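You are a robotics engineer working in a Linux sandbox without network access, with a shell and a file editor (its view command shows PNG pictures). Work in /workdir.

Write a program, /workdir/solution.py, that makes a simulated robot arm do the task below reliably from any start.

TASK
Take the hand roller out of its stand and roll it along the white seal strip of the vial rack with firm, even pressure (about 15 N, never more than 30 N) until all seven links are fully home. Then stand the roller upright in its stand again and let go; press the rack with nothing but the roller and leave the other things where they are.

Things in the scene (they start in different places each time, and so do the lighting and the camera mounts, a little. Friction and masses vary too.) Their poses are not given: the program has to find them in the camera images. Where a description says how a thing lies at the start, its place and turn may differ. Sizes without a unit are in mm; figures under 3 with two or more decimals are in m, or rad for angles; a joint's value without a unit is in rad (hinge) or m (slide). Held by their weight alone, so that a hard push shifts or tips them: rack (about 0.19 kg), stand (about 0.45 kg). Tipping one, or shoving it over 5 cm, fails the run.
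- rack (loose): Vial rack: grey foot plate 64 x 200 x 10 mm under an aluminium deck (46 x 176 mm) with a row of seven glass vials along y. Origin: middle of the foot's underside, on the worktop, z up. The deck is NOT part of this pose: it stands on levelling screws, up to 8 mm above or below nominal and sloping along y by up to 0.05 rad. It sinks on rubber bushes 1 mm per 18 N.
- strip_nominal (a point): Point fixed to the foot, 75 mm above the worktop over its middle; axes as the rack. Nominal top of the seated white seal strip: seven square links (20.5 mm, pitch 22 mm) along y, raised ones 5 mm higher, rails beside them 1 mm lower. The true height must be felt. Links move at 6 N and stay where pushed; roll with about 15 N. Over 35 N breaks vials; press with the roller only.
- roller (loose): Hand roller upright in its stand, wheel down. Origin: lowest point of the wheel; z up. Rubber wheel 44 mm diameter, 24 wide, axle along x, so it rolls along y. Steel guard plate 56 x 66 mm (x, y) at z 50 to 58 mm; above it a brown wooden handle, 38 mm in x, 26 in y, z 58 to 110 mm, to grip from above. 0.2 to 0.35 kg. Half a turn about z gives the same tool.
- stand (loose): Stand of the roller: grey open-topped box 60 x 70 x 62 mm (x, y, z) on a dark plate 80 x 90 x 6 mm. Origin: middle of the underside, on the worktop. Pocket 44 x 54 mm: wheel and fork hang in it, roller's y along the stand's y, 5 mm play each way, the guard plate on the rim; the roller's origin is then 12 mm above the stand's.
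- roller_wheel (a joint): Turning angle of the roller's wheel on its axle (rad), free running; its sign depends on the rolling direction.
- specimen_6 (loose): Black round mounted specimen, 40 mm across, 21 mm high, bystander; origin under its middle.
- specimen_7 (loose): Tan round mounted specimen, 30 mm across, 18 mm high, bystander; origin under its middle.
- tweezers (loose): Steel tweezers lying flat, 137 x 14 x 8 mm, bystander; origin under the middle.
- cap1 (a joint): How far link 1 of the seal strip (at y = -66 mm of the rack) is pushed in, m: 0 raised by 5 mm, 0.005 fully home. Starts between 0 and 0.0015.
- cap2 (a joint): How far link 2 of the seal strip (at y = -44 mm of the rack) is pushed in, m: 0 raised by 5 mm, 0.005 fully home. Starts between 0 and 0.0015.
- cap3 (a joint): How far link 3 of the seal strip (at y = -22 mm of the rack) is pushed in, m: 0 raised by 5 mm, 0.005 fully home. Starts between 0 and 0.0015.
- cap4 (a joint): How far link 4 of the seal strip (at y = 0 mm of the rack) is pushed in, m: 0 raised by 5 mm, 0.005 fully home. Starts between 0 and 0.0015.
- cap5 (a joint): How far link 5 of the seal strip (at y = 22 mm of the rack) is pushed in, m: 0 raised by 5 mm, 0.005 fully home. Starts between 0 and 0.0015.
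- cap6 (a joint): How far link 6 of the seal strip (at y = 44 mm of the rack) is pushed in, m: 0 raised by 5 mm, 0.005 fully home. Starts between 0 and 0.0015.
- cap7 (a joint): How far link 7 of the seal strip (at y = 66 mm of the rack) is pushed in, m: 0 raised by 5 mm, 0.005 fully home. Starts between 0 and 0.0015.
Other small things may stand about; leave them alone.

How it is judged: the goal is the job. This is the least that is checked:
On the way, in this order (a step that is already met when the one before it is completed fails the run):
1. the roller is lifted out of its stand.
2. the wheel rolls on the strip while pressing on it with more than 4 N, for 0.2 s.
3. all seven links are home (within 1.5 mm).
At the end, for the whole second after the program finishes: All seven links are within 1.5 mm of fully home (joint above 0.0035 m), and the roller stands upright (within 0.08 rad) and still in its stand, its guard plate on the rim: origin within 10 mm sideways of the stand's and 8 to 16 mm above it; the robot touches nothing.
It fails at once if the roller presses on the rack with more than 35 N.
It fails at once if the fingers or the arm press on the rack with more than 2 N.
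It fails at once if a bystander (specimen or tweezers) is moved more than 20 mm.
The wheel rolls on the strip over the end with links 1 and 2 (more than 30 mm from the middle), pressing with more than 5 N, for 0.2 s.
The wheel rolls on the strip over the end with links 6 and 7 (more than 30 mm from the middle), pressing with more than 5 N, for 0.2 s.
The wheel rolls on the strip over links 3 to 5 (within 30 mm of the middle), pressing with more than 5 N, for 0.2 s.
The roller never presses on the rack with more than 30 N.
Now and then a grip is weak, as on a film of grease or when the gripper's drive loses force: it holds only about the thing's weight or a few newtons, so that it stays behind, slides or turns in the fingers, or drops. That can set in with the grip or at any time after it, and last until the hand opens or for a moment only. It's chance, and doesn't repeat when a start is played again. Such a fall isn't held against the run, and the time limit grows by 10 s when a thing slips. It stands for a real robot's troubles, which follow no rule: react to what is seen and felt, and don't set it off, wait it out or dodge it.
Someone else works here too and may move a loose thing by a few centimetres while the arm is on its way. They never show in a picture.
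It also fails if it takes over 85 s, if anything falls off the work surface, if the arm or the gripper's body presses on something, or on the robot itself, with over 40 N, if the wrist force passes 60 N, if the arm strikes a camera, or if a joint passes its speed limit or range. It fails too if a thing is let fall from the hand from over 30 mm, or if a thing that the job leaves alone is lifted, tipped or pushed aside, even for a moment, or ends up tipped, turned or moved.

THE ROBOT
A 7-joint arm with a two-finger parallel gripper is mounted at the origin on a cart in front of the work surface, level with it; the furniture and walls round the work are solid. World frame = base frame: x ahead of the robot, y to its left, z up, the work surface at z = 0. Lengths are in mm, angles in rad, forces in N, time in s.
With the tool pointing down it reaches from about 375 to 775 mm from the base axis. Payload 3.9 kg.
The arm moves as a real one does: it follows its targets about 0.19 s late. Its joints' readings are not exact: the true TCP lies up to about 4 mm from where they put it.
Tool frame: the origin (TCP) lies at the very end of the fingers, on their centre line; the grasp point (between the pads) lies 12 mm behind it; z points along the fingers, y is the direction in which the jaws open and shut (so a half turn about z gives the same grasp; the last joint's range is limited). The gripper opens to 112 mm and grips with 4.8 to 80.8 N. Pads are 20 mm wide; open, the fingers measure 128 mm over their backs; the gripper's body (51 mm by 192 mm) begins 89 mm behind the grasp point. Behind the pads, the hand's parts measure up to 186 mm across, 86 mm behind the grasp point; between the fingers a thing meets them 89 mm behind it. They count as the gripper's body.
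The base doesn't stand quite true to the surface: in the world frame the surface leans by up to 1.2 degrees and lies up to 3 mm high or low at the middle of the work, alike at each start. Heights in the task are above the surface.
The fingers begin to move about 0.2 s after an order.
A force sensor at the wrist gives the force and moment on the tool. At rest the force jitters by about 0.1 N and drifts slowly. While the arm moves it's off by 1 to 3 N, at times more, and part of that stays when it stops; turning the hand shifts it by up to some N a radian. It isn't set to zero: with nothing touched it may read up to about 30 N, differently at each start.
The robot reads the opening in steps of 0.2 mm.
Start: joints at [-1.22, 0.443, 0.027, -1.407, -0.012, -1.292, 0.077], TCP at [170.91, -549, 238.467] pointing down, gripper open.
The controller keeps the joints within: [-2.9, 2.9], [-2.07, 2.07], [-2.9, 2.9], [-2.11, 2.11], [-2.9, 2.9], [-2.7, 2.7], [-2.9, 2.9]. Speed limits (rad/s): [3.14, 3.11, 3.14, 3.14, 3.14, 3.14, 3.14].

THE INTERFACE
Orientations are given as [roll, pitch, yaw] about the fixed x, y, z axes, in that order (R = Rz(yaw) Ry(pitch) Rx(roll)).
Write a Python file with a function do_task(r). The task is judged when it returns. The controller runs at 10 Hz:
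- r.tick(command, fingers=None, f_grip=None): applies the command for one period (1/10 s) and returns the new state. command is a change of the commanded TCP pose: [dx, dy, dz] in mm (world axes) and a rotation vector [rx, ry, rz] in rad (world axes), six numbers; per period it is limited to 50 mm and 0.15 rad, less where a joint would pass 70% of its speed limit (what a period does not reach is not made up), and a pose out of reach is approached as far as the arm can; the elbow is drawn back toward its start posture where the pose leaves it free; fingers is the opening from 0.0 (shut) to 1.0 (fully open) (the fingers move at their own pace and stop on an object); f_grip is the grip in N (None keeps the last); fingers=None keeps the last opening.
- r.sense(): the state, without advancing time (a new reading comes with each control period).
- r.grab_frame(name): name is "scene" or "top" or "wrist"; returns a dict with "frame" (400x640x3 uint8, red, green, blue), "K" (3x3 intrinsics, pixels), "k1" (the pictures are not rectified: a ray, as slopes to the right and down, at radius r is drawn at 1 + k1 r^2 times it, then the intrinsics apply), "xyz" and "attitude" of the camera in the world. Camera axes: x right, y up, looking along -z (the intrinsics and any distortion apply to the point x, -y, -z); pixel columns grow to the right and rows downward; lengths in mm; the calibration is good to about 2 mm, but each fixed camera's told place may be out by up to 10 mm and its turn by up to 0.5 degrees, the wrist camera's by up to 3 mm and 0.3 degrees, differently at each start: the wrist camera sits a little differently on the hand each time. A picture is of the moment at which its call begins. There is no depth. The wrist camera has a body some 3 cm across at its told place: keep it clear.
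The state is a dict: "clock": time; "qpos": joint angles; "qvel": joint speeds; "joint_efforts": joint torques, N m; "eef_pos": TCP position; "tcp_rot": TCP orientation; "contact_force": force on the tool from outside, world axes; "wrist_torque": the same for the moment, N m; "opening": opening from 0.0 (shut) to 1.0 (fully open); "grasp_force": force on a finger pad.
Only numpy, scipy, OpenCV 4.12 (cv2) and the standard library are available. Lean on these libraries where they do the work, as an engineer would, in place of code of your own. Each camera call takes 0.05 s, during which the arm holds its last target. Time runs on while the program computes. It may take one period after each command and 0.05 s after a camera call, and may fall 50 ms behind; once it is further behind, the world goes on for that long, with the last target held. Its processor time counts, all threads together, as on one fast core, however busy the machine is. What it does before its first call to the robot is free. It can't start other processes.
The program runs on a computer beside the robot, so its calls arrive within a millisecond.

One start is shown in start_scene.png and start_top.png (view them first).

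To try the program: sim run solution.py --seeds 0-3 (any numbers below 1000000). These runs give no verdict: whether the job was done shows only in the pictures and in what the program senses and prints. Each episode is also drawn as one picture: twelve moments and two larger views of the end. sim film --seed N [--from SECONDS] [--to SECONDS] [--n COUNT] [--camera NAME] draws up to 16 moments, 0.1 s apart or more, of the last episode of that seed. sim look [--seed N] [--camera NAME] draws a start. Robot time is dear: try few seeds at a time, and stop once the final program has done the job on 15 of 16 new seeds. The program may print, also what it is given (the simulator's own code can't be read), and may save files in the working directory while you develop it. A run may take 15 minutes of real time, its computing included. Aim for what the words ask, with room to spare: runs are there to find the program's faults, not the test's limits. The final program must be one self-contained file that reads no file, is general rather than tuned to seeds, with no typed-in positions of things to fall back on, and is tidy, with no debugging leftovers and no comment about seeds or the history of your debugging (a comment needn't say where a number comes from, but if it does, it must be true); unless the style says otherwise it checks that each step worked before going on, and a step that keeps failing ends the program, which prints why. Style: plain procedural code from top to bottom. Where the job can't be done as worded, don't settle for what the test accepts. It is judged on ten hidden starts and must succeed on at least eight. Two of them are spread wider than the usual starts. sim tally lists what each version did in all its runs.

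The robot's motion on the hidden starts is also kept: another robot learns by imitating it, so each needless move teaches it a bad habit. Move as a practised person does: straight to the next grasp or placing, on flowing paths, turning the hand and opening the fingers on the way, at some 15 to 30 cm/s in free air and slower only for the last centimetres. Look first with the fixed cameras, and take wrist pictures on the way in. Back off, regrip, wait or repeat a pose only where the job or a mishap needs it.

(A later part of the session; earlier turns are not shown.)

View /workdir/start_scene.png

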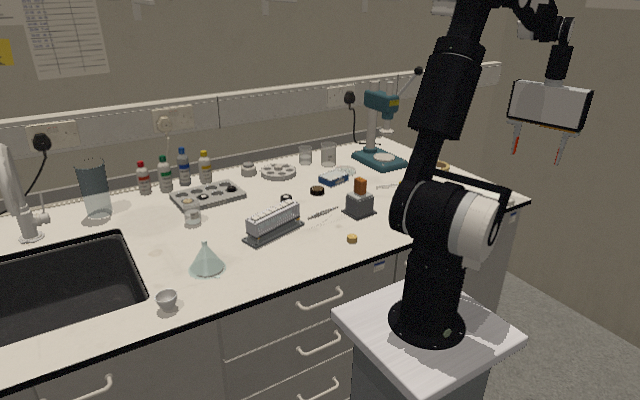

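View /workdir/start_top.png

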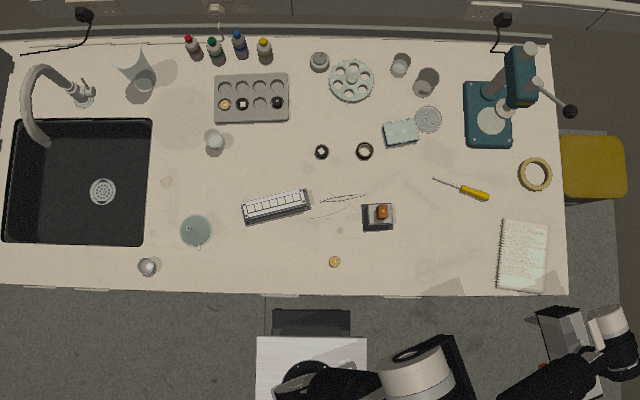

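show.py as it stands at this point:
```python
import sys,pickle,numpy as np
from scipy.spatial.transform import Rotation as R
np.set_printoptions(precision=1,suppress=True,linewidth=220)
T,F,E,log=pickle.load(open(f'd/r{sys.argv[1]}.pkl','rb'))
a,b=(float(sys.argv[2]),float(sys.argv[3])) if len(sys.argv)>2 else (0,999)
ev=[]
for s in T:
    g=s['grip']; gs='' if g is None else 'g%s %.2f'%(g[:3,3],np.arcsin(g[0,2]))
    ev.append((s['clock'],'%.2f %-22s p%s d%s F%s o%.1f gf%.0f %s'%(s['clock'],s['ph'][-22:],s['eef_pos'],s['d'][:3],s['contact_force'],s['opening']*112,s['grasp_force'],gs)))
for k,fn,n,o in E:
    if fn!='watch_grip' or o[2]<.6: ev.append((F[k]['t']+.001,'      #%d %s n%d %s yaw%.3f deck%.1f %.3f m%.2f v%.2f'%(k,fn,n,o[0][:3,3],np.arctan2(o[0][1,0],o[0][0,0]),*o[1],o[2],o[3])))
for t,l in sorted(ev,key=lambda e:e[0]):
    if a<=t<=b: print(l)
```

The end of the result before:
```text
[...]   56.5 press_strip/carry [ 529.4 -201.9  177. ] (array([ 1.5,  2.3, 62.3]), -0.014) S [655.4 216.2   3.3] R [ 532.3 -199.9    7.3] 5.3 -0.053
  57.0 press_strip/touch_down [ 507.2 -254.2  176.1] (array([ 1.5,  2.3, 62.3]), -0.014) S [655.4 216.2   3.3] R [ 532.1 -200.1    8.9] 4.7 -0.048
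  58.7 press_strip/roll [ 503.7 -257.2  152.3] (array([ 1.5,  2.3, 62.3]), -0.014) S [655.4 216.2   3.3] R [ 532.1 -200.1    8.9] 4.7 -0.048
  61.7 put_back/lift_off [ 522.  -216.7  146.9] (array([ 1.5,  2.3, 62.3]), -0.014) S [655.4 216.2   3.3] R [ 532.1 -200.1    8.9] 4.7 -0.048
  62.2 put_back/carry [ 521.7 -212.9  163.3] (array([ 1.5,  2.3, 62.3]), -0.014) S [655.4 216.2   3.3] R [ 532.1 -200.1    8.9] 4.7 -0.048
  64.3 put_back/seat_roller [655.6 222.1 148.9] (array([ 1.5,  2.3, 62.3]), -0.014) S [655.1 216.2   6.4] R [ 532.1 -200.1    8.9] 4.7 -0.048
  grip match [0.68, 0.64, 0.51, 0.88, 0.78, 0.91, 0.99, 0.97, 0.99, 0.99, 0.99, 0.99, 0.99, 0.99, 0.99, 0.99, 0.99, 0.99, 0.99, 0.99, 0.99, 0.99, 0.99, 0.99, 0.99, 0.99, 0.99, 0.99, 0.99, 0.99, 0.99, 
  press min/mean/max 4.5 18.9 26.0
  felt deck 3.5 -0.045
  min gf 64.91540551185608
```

```bash
cd /workdir; sh(){ python3 show.py $@ | grep -v fit_roller | cut -c1-135 | sed 's/press_strip//; s/  */ /g'; echo; }; sh 13 8 11.2; sh 13 63.5 66; sh 12 6.6 9; sh 9 8.4 10.5; sh 11 15.5 19; sh 8 4.8 7.6
```

```text
8.07 /touch_down p[ 555. -138.9 150.2] d[ 0. 0. -1.1] F[-1.5 14.4 1.7] o25.6 gf65 g[ 1.5 2.3 62.3] -0.01
8.22 /touch_down p[ 554.9 -138.7 148.6] d[ 0. 0. -1.1] F[-1.3 14.5 1.8] o25.6 gf65 g[ 1.5 2.3 62.3] -0.01
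8.32 /touch_down p[ 555.3 -138.1 148. ] d[ 0. 0. -1.1] F[-1.6 15.2 5.9] o25.6 gf65 g[ 1.5 2.3 62.3] -0.01
8.43 /roll p[ 555.5 -137.7 147.5] d[-0. -0. -0.5] F[-1.8 15.4 7.8] o25.6 gf65 g[ 1.5 2.3 62.3] -0.01
8.53 /roll p[ 555.6 -137.5 146.6] d[-0. -0. -0.4] F[-1.7 15. 7.8] o25.6 gf65 g[ 1.5 2.3 62.3] -0.01
8.62 /roll p[ 555.6 -137.3 145.8] d[-0. -0. -0.4] F[-1.5 14.9 7.9] o25.6 gf65 g[ 1.5 2.3 62.3] -0.01
8.72 /roll p[ 555.7 -137.1 145.3] d[-0. -0. -0.4] F[-1.2 15.6 9.8] o25.6 gf65 g[ 1.5 2.3 62.3] -0.01
 #18 locate n18 [ 531.9 -201.3 5.4] yaw-0.401 deck4.2 -0.064 m0.76 v0.70
8.88 /roll p[ 555.9 -136.7 144.9] d[-0. -0. -0.3] F[-1.3 16.5 10.8] o25.6 gf65 g[ 1.5 2.3 62.3] -0.01
8.97 /roll p[ 556. -136.6 144.7] d[-0. -0. -0.3] F[-1.3 16.8 11.2] o25.6 gf65 g[ 1.5 2.3 62.3] -0.01
9.07 /roll p[ 556.1 -136.5 144.5] d[-0. -0. -0.2] F[-0.9 17.2 11.8] o25.6 gf65 g[ 1.5 2.3 62.3] -0.01
9.18 /roll p[ 556.2 -136.3 144.3] d[-0.1 -0.3 -0.2] F[-1.2 17.6 12.3] o25.6 gf65 g[ 1.5 2.3 62.3] -0.01
9.28 /roll p[ 556.3 -136.2 144.2] d[-0.3 -0.6 -0.2] F[-1.1 18. 12.7] o25.6 gf65 g[ 1.5 2.3 62.3] -0.01
 #19 locate n18 [ 532. -201.3 5.4] yaw-0.401 deck4.2 -0.064 m0.76 v0.69
9.43 /roll p[ 556.3 -136.3 144. ] d[-0.6 -1.4 -0.1] F[-1. 18.5 13.2] o25.6 gf65 g[ 1.5 2.3 62.3] -0.01
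9.53 /roll p[ 556.2 -136.4 143.9] d[-0.5 -1.3 -0.1] F[-0.7 18.3 13.5] o25.6 gf65 g[ 1.5 2.3 62.3] -0.01
9.62 /roll p[ 556. -136.7 143.8] d[-0.6 -1.5 -0.1] F[-0.7 18.5 13.5] o25.6 gf65 g[ 1.5 2.3 62.3] -0.01
9.72 /roll p[ 555.8 -137. 143.6] d[-0.6 -1.5 -0.1] F[-0.3 18.2 13.7] o25.6 gf65 g[ 1.5 2.3 62.3] -0.01
9.82 /roll p[ 555.6 -137.4 143.5] d[-0.7 -1.6 -0.1] F[-0.3 18. 13.7] o25.6 gf65 g[ 1.5 2.3 62.3] -0.01
 #20 locate n18 [ 532. -201.2 5.4] yaw-0.401 deck4.2 -0.064 m0.74 v0.69
9.97 /roll p[ 554.9 -139. 143.3] d[-1. -2.5 -0. ] F[-0.1 17.6 13.9] o25.6 gf65 g[ 1.5 2.3 62.3] -0.01
10.07 /roll p[ 554.2 -140.8 143.2] d[-0.7 -1.7 -0.1] F[-0.7 17.3 15.4] o25.6 gf65 g[ 1.5 2.3 62.3] -0.01
10.18 /roll p[ 553.3 -143.1 143.1] d[-1.1 -2.5 0. ] F[-0.8 16.7 16.6] o25.6 gf65 g[ 1.5 2.3 62.3] -0.01
10.28 /roll p[ 552.3 -145.7 143. ] d[-1.1 -2.5 0.1] F[-1.6 16.1 18.7] o25.6 gf65 g[ 1.5 2.3 62.3] -0.01
10.38 /roll p[ 551.3 -148.2 142.9] d[-1.1 -2.5 0.2] F[-2. 16.2 21.5] o25.6 gf65 g[ 1.5 2.3 62.3] -0.01
 #21 locate n18 [ 532.1 -201. 5.4] yaw-0.401 deck4.2 -0.064 m0.78 v0.67
10.53 /roll p[ 549.9 -151.7 142.8] d[-1.6 -3.7 0.4] F[-2.4 16.4 25.2] o25.6 gf65 g[ 1.5 2.3 62.3] -0.01
10.62 /roll p[ 549.1 -153.9 142.8] d[-1.1 -2.5 0.5] F[-2. 17.5 27.5] o25.6 gf65 g[ 1.5 2.3 62.3] -0.01
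10.72 /roll p[ 548.7 -155.1 142.7] d[-1.1 -2.5 0.6] F[-1.3 21.5 29.6] o25.6 gf65 g[ 1.5 2.3 62.3] -0.01
10.82 trip/roll/stop_pushing p[ 548.1 -156.9 142.7] d[ 5.5 10.3 -0.4] F[-2.5 20.4 30.8] o25.6 gf65 g[ 1.5 2.3 62.3] -0.01
10.93 trip/roll/stop_pushing p[ 548.1 -157. 142.7] d[-0.5 -1.8 -0. ] F[-2.5 20.7 30.9] o25.6 gf65 g[ 1.5 2.3 62.3] -0.01
11.03 trip/roll/stop_pushing p[ 548.2 -156.7 142.7] d[-0. -0.1 0. ] F[-2.8 19.3 30. ] o25.6 gf65 g[ 1.5 2.3 62.3] -0.01
11.12 trip/roll/stop_pushing p[ 548.2 -156.4 142.7] d[ 0.1 0.3 -0. ] F[-2.8 18.4 29.8] o25.6 gf65 g[ 1.5 2.3 62.3] -0.01

63.58 put_back/carry p[627.3 126.4 180.8] d[11.4 39.8 -0. ] F[-1. 15.1 1.5] o25.6 gf65 g[ 1.5 2.3 62.3] -0.01
63.67 put_back/carry p[635.1 151.4 181.6] d[ 5.7 18.8 -0. ] F[-1.7 12.7 2.8] o25.6 gf65 g[ 1.5 2.3 62.3] -0.01
 #53 locate n4 [654.8 216.5 6.6] yaw-0.287 deck0.0 0.000 m0.74 v0.79
63.83 put_back/carry p[644.7 188.1 180.7] d[ 5.4 17.7 -3.7] F[-1.3 15.5 1.7] o25.6 gf65 g[ 1.5 2.3 62.3] -0.01
63.92 put_back/carry p[649.2 203.4 179.3] d[ 2.2 6.5 -9.5] F[-2.5 15.8 2.3] o25.6 gf65 g[ 1.5 2.3 62.3] -0.01
 #54 locate n4 [655.1 216.2 6.4] yaw-0.281 deck0.0 0.000 m0.77 v0.68
64.08 put_back/carry p[653.2 218.4 169.2] d[ -0.5 -3.3 -17. ] F[-0.8 15. 2.3] o25.6 gf65 g[ 1.5 2.3 62.3] -0.01
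64.17 put_back/carry p[654.7 222. 159.4] d[ 0.2 -0.7 -5.4] F[-0.3 15. 2. ] o25.6 gf65 g[ 1.5 2.3 62.3] -0.01
64.28 put_back/seat_roller p[655.6 222.1 148.9] d[ 0. 0. -8.5] F[-0.9 15.3 1.3] o25.6 gf65 g[ 1.5 2.3 62.3] -0.01
64.42 put_back/seat_roller p[655.7 218.6 136.1] d[ 0. 0. -12.8] F[-1.8 14.3 1.8] o25.6 gf65 g[ 1.5 2.3 62.3] -0.01
64.53 put_back/seat_roller p[656.2 217.9 127.9] d[ 0. 0. -8.5] F[-0.5 14.7 1.3] o25.6 gf65 g[ 1.5 2.3 62.3] -0.01
64.62 put_back/seat_roller p[656. 217.5 118.2] d[ 0. 0. -8.5] F[-1.1 13.1 1.3] o25.6 gf65 g[ 1.5 2.3 62.3] -0.01
64.78 put_back/seat_roller p[657. 218. 112.9] d[ 0. 0. -12.] F[-12.6 14.7 60.7] o25.6 gf65 g[ 1.5 2.3 62.3] -0.01

6.68 /carry p[ 448.6 -132.9 180. ] d[ 3.8 -27.7 -0. ] F[ 2.4 9.1 -3.3] o25.6 gf65 g[ 0.7 0.1 62.8] 0.00
 #15 locate n18 [ 456.2 -313.4 3.5] yaw-0.114 deck-1.5 -0.035 m0.78 v1.00
6.83 /carry p[ 454.4 -175.3 179.7] d[ 4.4 -32.2 -0. ] F[ 2.4 8.1 -4.8] o25.6 gf65 g[ 0.7 0.1 62.8] 0.00
6.93 /carry p[ 457.8 -198.7 179.8] d[ 1.5 -13.2 -3.4] F[ 3.6 9.6 -3.8] o25.6 gf65 g[ 0.7 0.1 62.8] 0.00
 #16 locate n18 [ 455.8 -311.3 3.2] yaw-0.116 deck0.2 -0.030 m0.71 v0.84
7.08 /carry p[ 460.7 -227.8 177. ] d[ 0.5 -5.7 -15.5] F[ 4.9 7.3 -3.4] o25.6 gf65 g[ 0.7 0.1 62.8] 0.00
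7.18 /carry p[ 458.7 -237.6 169.4] d[-0.3 1.4 -5. ] F[ 0.8 7.8 -4. ] o25.6 gf65 g[ 0.7 0.1 62.8] 0.00
7.28 /touch_down p[ 460.2 -244.5 161.4] d[ 0. 0. -1.1] F[ 2.8 7.3 -4.5] o25.6 gf65 g[ 0.7 0.1 62.8] 0.00
7.38 /touch_down p[ 460.2 -245.6 155.6] d[ 0. 0. -1.1] F[ 3.2 8.1 -4.2] o25.6 gf65 g[ 0.7 0.1 62.8] 0.00
7.48 /touch_down p[ 460.2 -245.2 152.5] d[ 0. 0. -1.1] F[2.9 8.2 1.9] o25.6 gf65 g[ 0.7 0.1 62.8] 0.00
7.58 /roll p[ 460.3 -245.1 151.1] d[-0. -0. -0.4] F[2.6 8. 2.2] o25.6 gf65 g[ 0.7 0.1 62.8] 0.00
7.68 /roll p[ 460.2 -244.8 149.8] d[-0. -0. -0.3] F[2.9 9. 4.3] o25.6 gf65 g[ 0.7 0.1 62.8] 0.00
7.78 /roll p[ 460.4 -244.2 149.2] d[-0. -0. -0.3] F[ 3. 10.4 6.8] o25.6 gf65 g[ 0.7 0.1 62.8] 0.00
7.88 /roll p[ 460.5 -243.8 148.9] d[-0.1 -0.9 -0.1] F[ 3. 10.9 7.5] o25.6 gf65 g[ 0.7 0.1 62.8] 0.00
 #17 locate n18 [ 455.3 -310.5 3.1] yaw-0.113 deck0.2 -0.030 m0.74 v0.69
8.03 /roll p[ 460.5 -243.9 148.5] d[-0.3 -2.7 -0.1] F[ 2.8 11.2 7.6] o25.6 gf65 g[ 0.7 0.1 62.8] 0.00
8.13 /roll p[ 460.2 -244.8 148.4] d[-0.2 -2. -0.1] F[ 3.1 11.2 7.7] o25.6 gf65 g[ 0.7 0.1 62.8] 0.00
8.23 /roll p[ 459.7 -246.4 147.7] d[-0.3 -2.2 -0.1] F[ 4.8 11.5 7.4] o25.6 gf65 g[ 0.7 0.1 62.8] 0.00
8.33 /roll p[ 459.1 -248.7 147.2] d[-0.2 -1.9 -0.1] F[ 5.7 9.1 11.4] o25.6 gf65 g[ 0.7 0.1 62.8] 0.00
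8.43 /roll p[ 458.7 -251.1 147.2] d[-0.3 -2.7 0.1] F[ 5.3 8.5 11. ] o25.6 gf65 g[ 0.7 0.1 62.8] 0.00
 #18 locate n18 [ 455.2 -310.4 3.1] yaw-0.116 deck0.2 -0.030 m0.74 v0.68
8.58 /roll p[ 458.3 -254.8 147.1] d[-0.5 -4. 0.1] F[ 3.9 8.5 11. ] o25.6 gf65 g[ 0.7 0.1 62.8] 0.00
8.68 /roll p[ 458.1 -257.6 147.1] d[-0.3 -2.7 0.1] F[ 2.5 8.8 11.2] o25.6 gf65 g[ 0.7 0.1 62.8] 0.00
8.78 /roll p[ 457.9 -260.8 147. ] d[-0.3 -2.7 0.1] F[ 2. 8.6 11.7] o25.6 gf65 g[ 0.7 0.1 62.8] 0.00
8.88 /roll p[ 457.4 -263.2 147. ] d[-0.3 -2.7 0.1] F[ 2.6 12. 13.1] o25.6 gf65 g[ 0.7 0.1 62.8] 0.00
8.98 /roll p[ 457.3 -265. 147. ] d[-0.3 -2.7 0.1] F[ 2.8 12.6 12.9] o25.6 gf65 g[ 0.7 0.1 62.8] 0.00
 #19 locate n18 [ 455.2 -310. 3.1] yaw-0.113 deck0.2 -0.030 m0.71 v0.69
 #19 locate n18 [ 455.6 -306.2 3.2] yaw-0.113 deck0.2 -0.030 m0.66 v0.75

8.44 /roll p[552.2 62.5 145.7] d[-1.6 2.4 -0.3] F[-2.5 -4.1 2.7] o25.6 gf65 g[ 1.4 2.2 63.7] -0.01
8.54 /roll p[551.8 63.4 145.7] d[-0.8 1.1 -0.2] F[-3.7 -5.1 2.4] o25.6 gf65 g[ 1.4 2.2 63.7] -0.01
8.64 /roll p[551.3 65. 145.7] d[-0.7 0.9 -0.2] F[-4.8 -4.1 0.9] o25.6 gf65 g[ 1.4 2.2 63.7] -0.01
8.74 /roll p[550.7 66.5 145.6] d[-0. 0. -0.2] F[-5.2 -3.5 0.7] o25.6 gf65 g[ 1.4 2.2 63.7] -0.01
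8.84 /roll p[550.2 67.4 145.5] d[-0. 0. -0.2] F[-5.1 -3.3 1.4] o25.6 gf65 g[ 1.4 2.2 63.7] -0.01
 #22 locate n18 [519.7 117.5 0.8] yaw0.608 deck3.7 -0.042 m0.80 v0.73
8.99 /roll p[549.9 67.9 145.5] d[-0.3 0.4 -0.3] F[-4.9 -3.4 0.4] o25.6 gf65 g[ 1.4 2.2 63.7] -0.01
9.09 /roll p[549.9 68.1 145.6] d[-0. 0. -0.3] F[-5.3 -3.3 -0.2] o25.6 gf65 g[ 1.4 2.2 63.7] -0.01
9.19 /roll p[549.7 68.4 145.2] d[-0. 0. -0.3] F[-5.1 -2.8 3.6] o25.6 gf65 g[ 1.4 2.2 63.7] -0.01
9.29 /roll p[549.6 68.5 145. ] d[-0.5 0.7 -0.2] F[-5. -2.8 4.3] o25.6 gf65 g[ 1.4 2.2 63.7] -0.01
9.39 /roll p[549.4 68.8 144.8] d[-1. 1.5 -0.2] F[-5.1 -2.9 3.9] o25.6 gf65 g[ 1.4 2.2 63.7] -0.01
 #23 locate n18 [519.6 117.4 0.8] yaw0.606 deck3.7 -0.042 m0.77 v0.73
9.54 /roll p[548.7 70.1 144.6] d[-1.9 2.8 -0.3] F[-5.8 -3. 5.1] o25.6 gf65 g[ 1.4 2.2 63.7] -0.01
9.64 /roll p[547.6 71.9 144. ] d[-1.5 2.2 -0.3] F[-6.9 -1.8 9.6] o25.6 gf65 g[ 1.4 2.2 63.7] -0.01
9.74 /roll p[546.3 74. 143.4] d[-1.5 2.2 -0.1] F[-6.7 -1.9 15.8] o25.6 gf65 g[ 1.4 2.2 63.7] -0.01
9.84 /roll p[545.1 76.1 142.8] d[-1.5 2.2 0.2] F[-7.3 -2.3 21.6] o25.6 gf65 g[ 1.4 2.2 63.7] -0.01
9.94 trip/roll/stop_pushing p[544. 78.1 142.4] d[ 5.4 -5.4 2. ] F[-8.3 -1.7 24.7] o25.6 gf65 g[ 1.4 2.2 63.7] -0.01
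10.04 trip/roll/stop_pushing p[543.8 77.9 142.4] d[-1.1 2. -0.4] F[-7.9 -0.9 23.7] o25.6 gf65 g[ 1.4 2.2 63.7] -0.01
10.14 trip/roll/stop_pushing p[544.4 77.2 142.9] d[-0.2 -0.1 0. ] F[-8.1 -1.6 18.7] o25.6 gf65 g[ 1.4 2.2 63.7] -0.01
10.24 trip/roll/stop_pushing p[544.6 76.8 143.1] d[ 0.6 -0.7 0.5] F[-7.5 -1.8 16.1] o25.6 gf65 g[ 1.4 2.2 63.7] -0.01
10.34 /roll p[544.8 76.6 143.4] d[-1.5 2.2 0.2] F[-7.8 -2.1 13.2] o25.6 gf65 g[ 1.4 2.2 63.7] -0.01
10.44 /roll p[544.5 77. 143.4] d[-1.5 2.2 0.1] F[-7.6 -2.5 12.2] o25.6 gf65 g[ 1.4 2.2 63.7] -0.01
 #24 locate n18 [520. 117.4 0.8] yaw0.608 deck3.7 -0.042 m0.80 v0.69

15.64 put_back/carry p[580.5 -50.7 182.3] d[ -1.7 -41.4 0.7] F[-3.1 4.3 -4.9] o25.6 gf65 g[-3.5 1.6 68.9] 0.04
15.74 put_back/carry p[578.6 -76.6 182.7] d[ -0.9 -28. 0.2] F[-4.2 3.5 -5.6] o25.6 gf65 g[-3.5 1.6 68.9] 0.04
 #38 locate n4 [ 569.2 -240.2 1.5] yaw-0.195 deck0.0 0.000 m0.58 v1.00
15.89 put_back/carry p[ 577.1 -119.5 186.1] d[ -1.4 -42. 0.2] F[-5.6 2.4 -5.4] o25.6 gf65 g[-3.5 1.6 68.9] 0.04
15.99 put_back/carry p[ 577.7 -146.6 187.2] d[ -1.1 -23.3 0.1] F[-3.5 3.5 -6.7] o25.6 gf65 g[-3.5 1.6 68.9] 0.04
 #39 locate n4 [ 569.4 -238.7 3.6] yaw-0.206 deck0.0 0.000 m0.68 v0.83
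16.14 put_back/carry p[ 575.9 -186.4 187. ] d[ -1.2 -24.1 0.1] F[-4.8 2.4 -6.7] o25.6 gf65 g[-3.5 1.6 68.9] 0.04
16.24 put_back/carry p[ 574.8 -206.3 187. ] d[ -0.5 -10.7 -7.1] F[-3.7 2. -6.5] o25.6 gf65 g[-3.5 1.6 68.9] 0.04
 #40 locate n4 [ 569.3 -236.2 3.7] yaw-0.215 deck0.0 0.000 m0.83 v0.62
16.39 put_back/carry p[ 572.3 -228.6 180.8] d[ 0.1 0.9 -21.8] F[-3.8 3.5 -4.9] o25.6 gf65 g[-3.5 1.6 68.9] 0.04
16.49 put_back/carry p[ 573.5 -235.7 170.7] d[ 0. 3.7 -6.1] F[-4.4 1.5 -5.7] o25.6 gf65 g[-3.5 1.6 68.9] 0.04
 #41 locate n4 [ 569.6 -234.1 4.4] yaw-0.214 deck0.0 0.000 m0.98 v0.51
16.64 put_back/carry p[ 571.2 -235.9 152.8] d[-0. 0.5 -3.2] F[-5.1 4.2 -7.2] o25.6 gf65 g[-3.5 1.6 68.9] 0.04
16.74 put_back/seat_roller p[ 570.6 -236.2 147.3] d[ 0. 0. -8.5] F[-5.3 3.7 -6.3] o25.6 gf65 g[-3.5 1.6 68.9] 0.04
16.89 put_back/seat_roller p[ 570.4 -236.2 139. ] d[ 0. 0. -12.8] F[-4.2 4.1 -5.8] o25.6 gf65 g[-3.5 1.6 68.9] 0.04
16.99 put_back/seat_roller p[ 570.5 -236.3 131.2] d[ 0. 0. -8.5] F[-4.2 3.3 -6.8] o25.6 gf65 g[-3.5 1.6 68.9] 0.04
17.09 put_back/seat_roller p[ 570. -236.2 121.7] d[ 0. 0. -8.5] F[-4.4 3.6 -6.9] o25.6 gf65 g[-3.5 1.6 68.9] 0.04
17.24 put_back/seat_roller p[ 569.6 -236.1 109.2] d[ 0. 0. -11.6] F[-4.7 3.8 -6.2] o25.6 gf65 g[-3.5 1.6 68.9] 0.04
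17.34 put_back/seat_roller p[ 569.9 -236.3 101.8] d[ 0. 0. -3.7] F[-4.5 3.1 -6.1] o25.6 gf65 g[-3.5 1.6 68.9] 0.04
17.44 put_back/seat_roller p[ 569.5 -236.1 94.8] d[ 0. 0. -2.4] F[-4.6 3.5 -6.5] o25.6 gf65 g[-3.5 1.6 68.9] 0.04
17.59 put_back/seat_roller p[ 569.6 -235.7 89.2] d[ 0. 0. -2.3] F[-4.2 3.7 -6.4] o25.6 gf65 g[-3.5 1.6 68.9] 0.04
17.69 put_back/seat_roller p[ 570.4 -234.7 87.2] d[ 0. 0. -0.7] F[-4. 3.1 -6.3] o25.6 gf65 g[-3.5 1.6 68.9] 0.04
17.79 put_back/seat_roller p[ 570.7 -233.8 85.6] d[ 0. 0. -0.7] F[-4. 3.7 -6.2] o25.6 gf65 g[-3.5 1.6 68.9] 0.04
17.89 put_back/seat_roller p[ 570.8 -233.7 84.5] d[ 0. 0. -0.7] F[-4.7 3.3 -6.2] o25.6 gf65 g[-3.5 1.6 68.9] 0.04
17.99 put_back/seat_roller p[ 571. -233.5 83.7] d[ 0. 0. -0.7] F[-4.5 3.3 -6.4] o25.6 gf65 g[-3.5 1.6 68.9] 0.04
18.09 put_back/seat_roller p[ 571. -233.7 83. ] d[ 0. 0. -0.7] F[-4.6 3.5 -6.5] o25.6 gf65 g[-3.5 1.6 68.9] 0.04
18.19 put_back/seat_roller p[ 570.7 -234.3 82.3] d[ 0. 0. -0.7] F[-4.5 3.3 -6.8] o25.6 gf65 g[-3.5 1.6 68.9] 0.04
18.29 put_back/seat_roller p[ 570.5 -234.8 81.5] d[ 0. 0. -0.7] F[-5.1 3.8 -4.7] o25.6 gf65 g[-3.5 1.6 68.9] 0.04
18.39 put_back/seat_roller p[ 570.8 -235.2 81.5] d[ 0. 0. -0.7] F[-5.2 4.1 -1.2] o25.6 gf65 g[-3.5 1.6 68.9] 0.04
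18.49 ack/seat_roller/let_go p[ 571.1 -235.4 81.3] d[0. 0. 0.] F[-6.6 5.5 5.7] o25.6 gf65 
18.59 ack/seat_roller/let_go p[ 571.1 -235.4 81.3] d[0. 0. 0.] F[-7.2 6. 9. ] o25.6 gf65 
18.69 ack/seat_roller/let_go p[ 570.7 -235.3 80.1] d[0. 0. 0.] F[-4.5 3.4 -3.9] o33.4 gf0 
18.79 put_back p[ 570.4 -235.2 79.5] d[0. 0. 9.] F[-4.3 4. -3.6] o45.2 gf0 
18.89 put_back p[ 569.1 -234.7 79.5] d[ 0. 0. 18.] F[-3.5 3.2 -4.4] o55.6 gf0 
18.99 put_back p[ 566.4 -233.6 87.2] d[ 0. 0. 23.6] F[-4.8 3.1 -5.6] o57.8 gf0 

4.87 /carry p[491.9 -58.1 186.8] d[21.2 18.2 -1.7] F[2.3 0.2 5.5] o25.6 gf70 g[ 2. -0.2 61.3] -0.01
 #11 locate n18 [609.3 104.3 -1.3] yaw-0.123 deck-2.2 0.003 m0.74 v1.00
5.02 /carry p[522.9 -30.5 183.6] d[31.7 27.3 -2.2] F[ 1.4 -0.5 3. ] o25.6 gf70 g[ 1.6 -0.3 60.5] -0.01
5.12 /carry p[543.5 -13.5 182.6] d[15.1 13.3 -1.1] F[1.3 0.7 3.3] o25.6 gf70 g[ 1.6 -0.3 60.5] -0.01
 #12 locate n18 [610.5 103.2 -0.6] yaw-0.125 deck-1.8 0.000 m0.68 v1.00
5.27 /carry p[571.2 11.8 179.9] d[14.6 12.8 -2.3] F[2.1 1.9 2.5] o25.6 gf70 g[ 1.6 -0.3 60.5] -0.01
5.37 /carry p[583.7 22.7 178.4] d[ 5.5 4.6 -8.4] F[1.8 0.1 3.3] o25.6 gf70 g[ 1.6 -0.3 60.5] -0.01
 #13 locate n18 [610.9 103.9 0.3] yaw-0.130 deck-1.5 -0.000 m0.54 v0.85
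 #13 locate n18 [611.5 108.2 0.5] yaw-0.128 deck-2.2 0.002 m0.46 v0.86
5.52 /carry p[596.3 34.5 170.6] d[ -2.1 -2.4 -15.1] F[3.7 0.5 3.5] o25.6 gf70 g[ 1.6 -0.3 60.5] -0.01
5.62 /touch_down p[598.7 38.2 161.8] d[ 0.2 0.4 -1.1] F[ 2.3 -0.1 3.1] o25.6 gf70 g[ 1.6 -0.3 60.5] -0.01
5.72 /touch_down p[600.6 40.5 154.5] d[ 0.1 0.1 -1.1] F[2.1 0.9 2.3] o25.6 gf70 g[ 1.6 -0.3 60.5] -0.01
5.82 /touch_down p[600.1 39.1 150.1] d[ 0. 0. -1.1] F[2.3 0.6 3.1] o25.6 gf70 g[ 1.6 -0.3 60.5] -0.01
5.97 /touch_down p[600.2 37.2 147.2] d[ 0. 0. -1.1] F[ 2.3 -0.5 3.6] o25.6 gf70 g[ 1.6 -0.3 60.5] -0.01
6.07 /touch_down p[600. 37.7 145.9] d[ 0. 0. -1.1] F[ 1.7 -0.1 3.4] o25.6 gf70 g[ 1.6 -0.3 60.5] -0.01
6.17 /touch_down p[599.8 37.9 144.6] d[ 0. 0. -1.1] F[2.5 0.2 3.4] o25.6 gf70 g[ 1.6 -0.3 60.5] -0.01
6.27 /touch_down p[599.6 38. 143.3] d[ 0. 0. -1.1] F[1.9 0.3 3.5] o25.6 gf70 g[ 1.6 -0.3 60.5] -0.01
6.42 /touch_down p[599.5 38.2 141.6] d[ 0. 0. -1.1] F[2.1 0.3 3.5] o25.6 gf70 g[ 1.6 -0.3 60.5] -0.01
6.52 /touch_down p[599.5 38.2 140.7] d[ 0. 0. -1.1] F[2.4 0.1 3.6] o25.6 gf70 g[ 1.6 -0.3 60.5] -0.01
6.62 /touch_down p[599.5 38.3 139.7] d[ 0. 0. -1.1] F[2.3 0.7 3.4] o25.6 gf70 g[ 1.6 -0.3 60.5] -0.01
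6.72 /touch_down p[599.4 38.2 138.6] d[ 0. 0. -1.1] F[2.4 0.1 3.4] o25.6 gf70 g[ 1.6 -0.3 60.5] -0.01
6.87 /touch_down p[599.5 38. 137.5] d[ 0. 0. -1.1] F[ 1.4 -0.2 8.6] o25.6 gf71 g[ 1.6 -0.3 60.5] -0.01
6.97 /roll p[599.6 37.9 137. ] d[ 0. 0. -0.4] F[ 0.9 -0.3 9.6] o25.6 gf70 g[ 1.6 -0.3 60.5] -0.01
7.07 /roll p[599.6 38. 136.3] d[ 0. 0. -0.3] F[ 0.8 -0.1 9.1] o25.6 gf70 g[ 1.6 -0.3 60.5] -0.01
7.17 /roll p[599.6 38.1 135.5] d[ 0. 0. -0.4] F[ 0.8 -0. 9.5] o25.6 gf70 g[ 1.6 -0.3 60.5] -0.01
7.27 /roll p[599.6 38.2 134.9] d[ 0. 0. -0.3] F[ 1.2 -0.4 8.9] o25.6 gf71 g[ 1.6 -0.3 60.5] -0.01
 #17 locate n18 [608.9 104.2 0.3] yaw-0.129 deck-1.5 -0.000 m0.22 v0.71
 #17 locate n18 [617.7 115. 0.3] yaw-0.128 deck-1.5 -0.000 m0.70 v0.79
7.42 /roll p[599.6 38.2 134.2] d[ 0. 0. -0.4] F[ 1.2 -0.5 9.3] o25.6 gf71 g[ 1.6 -0.3 60.5] -0.01
7.52 /roll p[599.5 38.2 133.8] d[ 0. 0. -0.4] F[ 1.8 -0.5 9.5] o25.6 gf71 g[ 1.6 -0.3 60.5] -0.01
```

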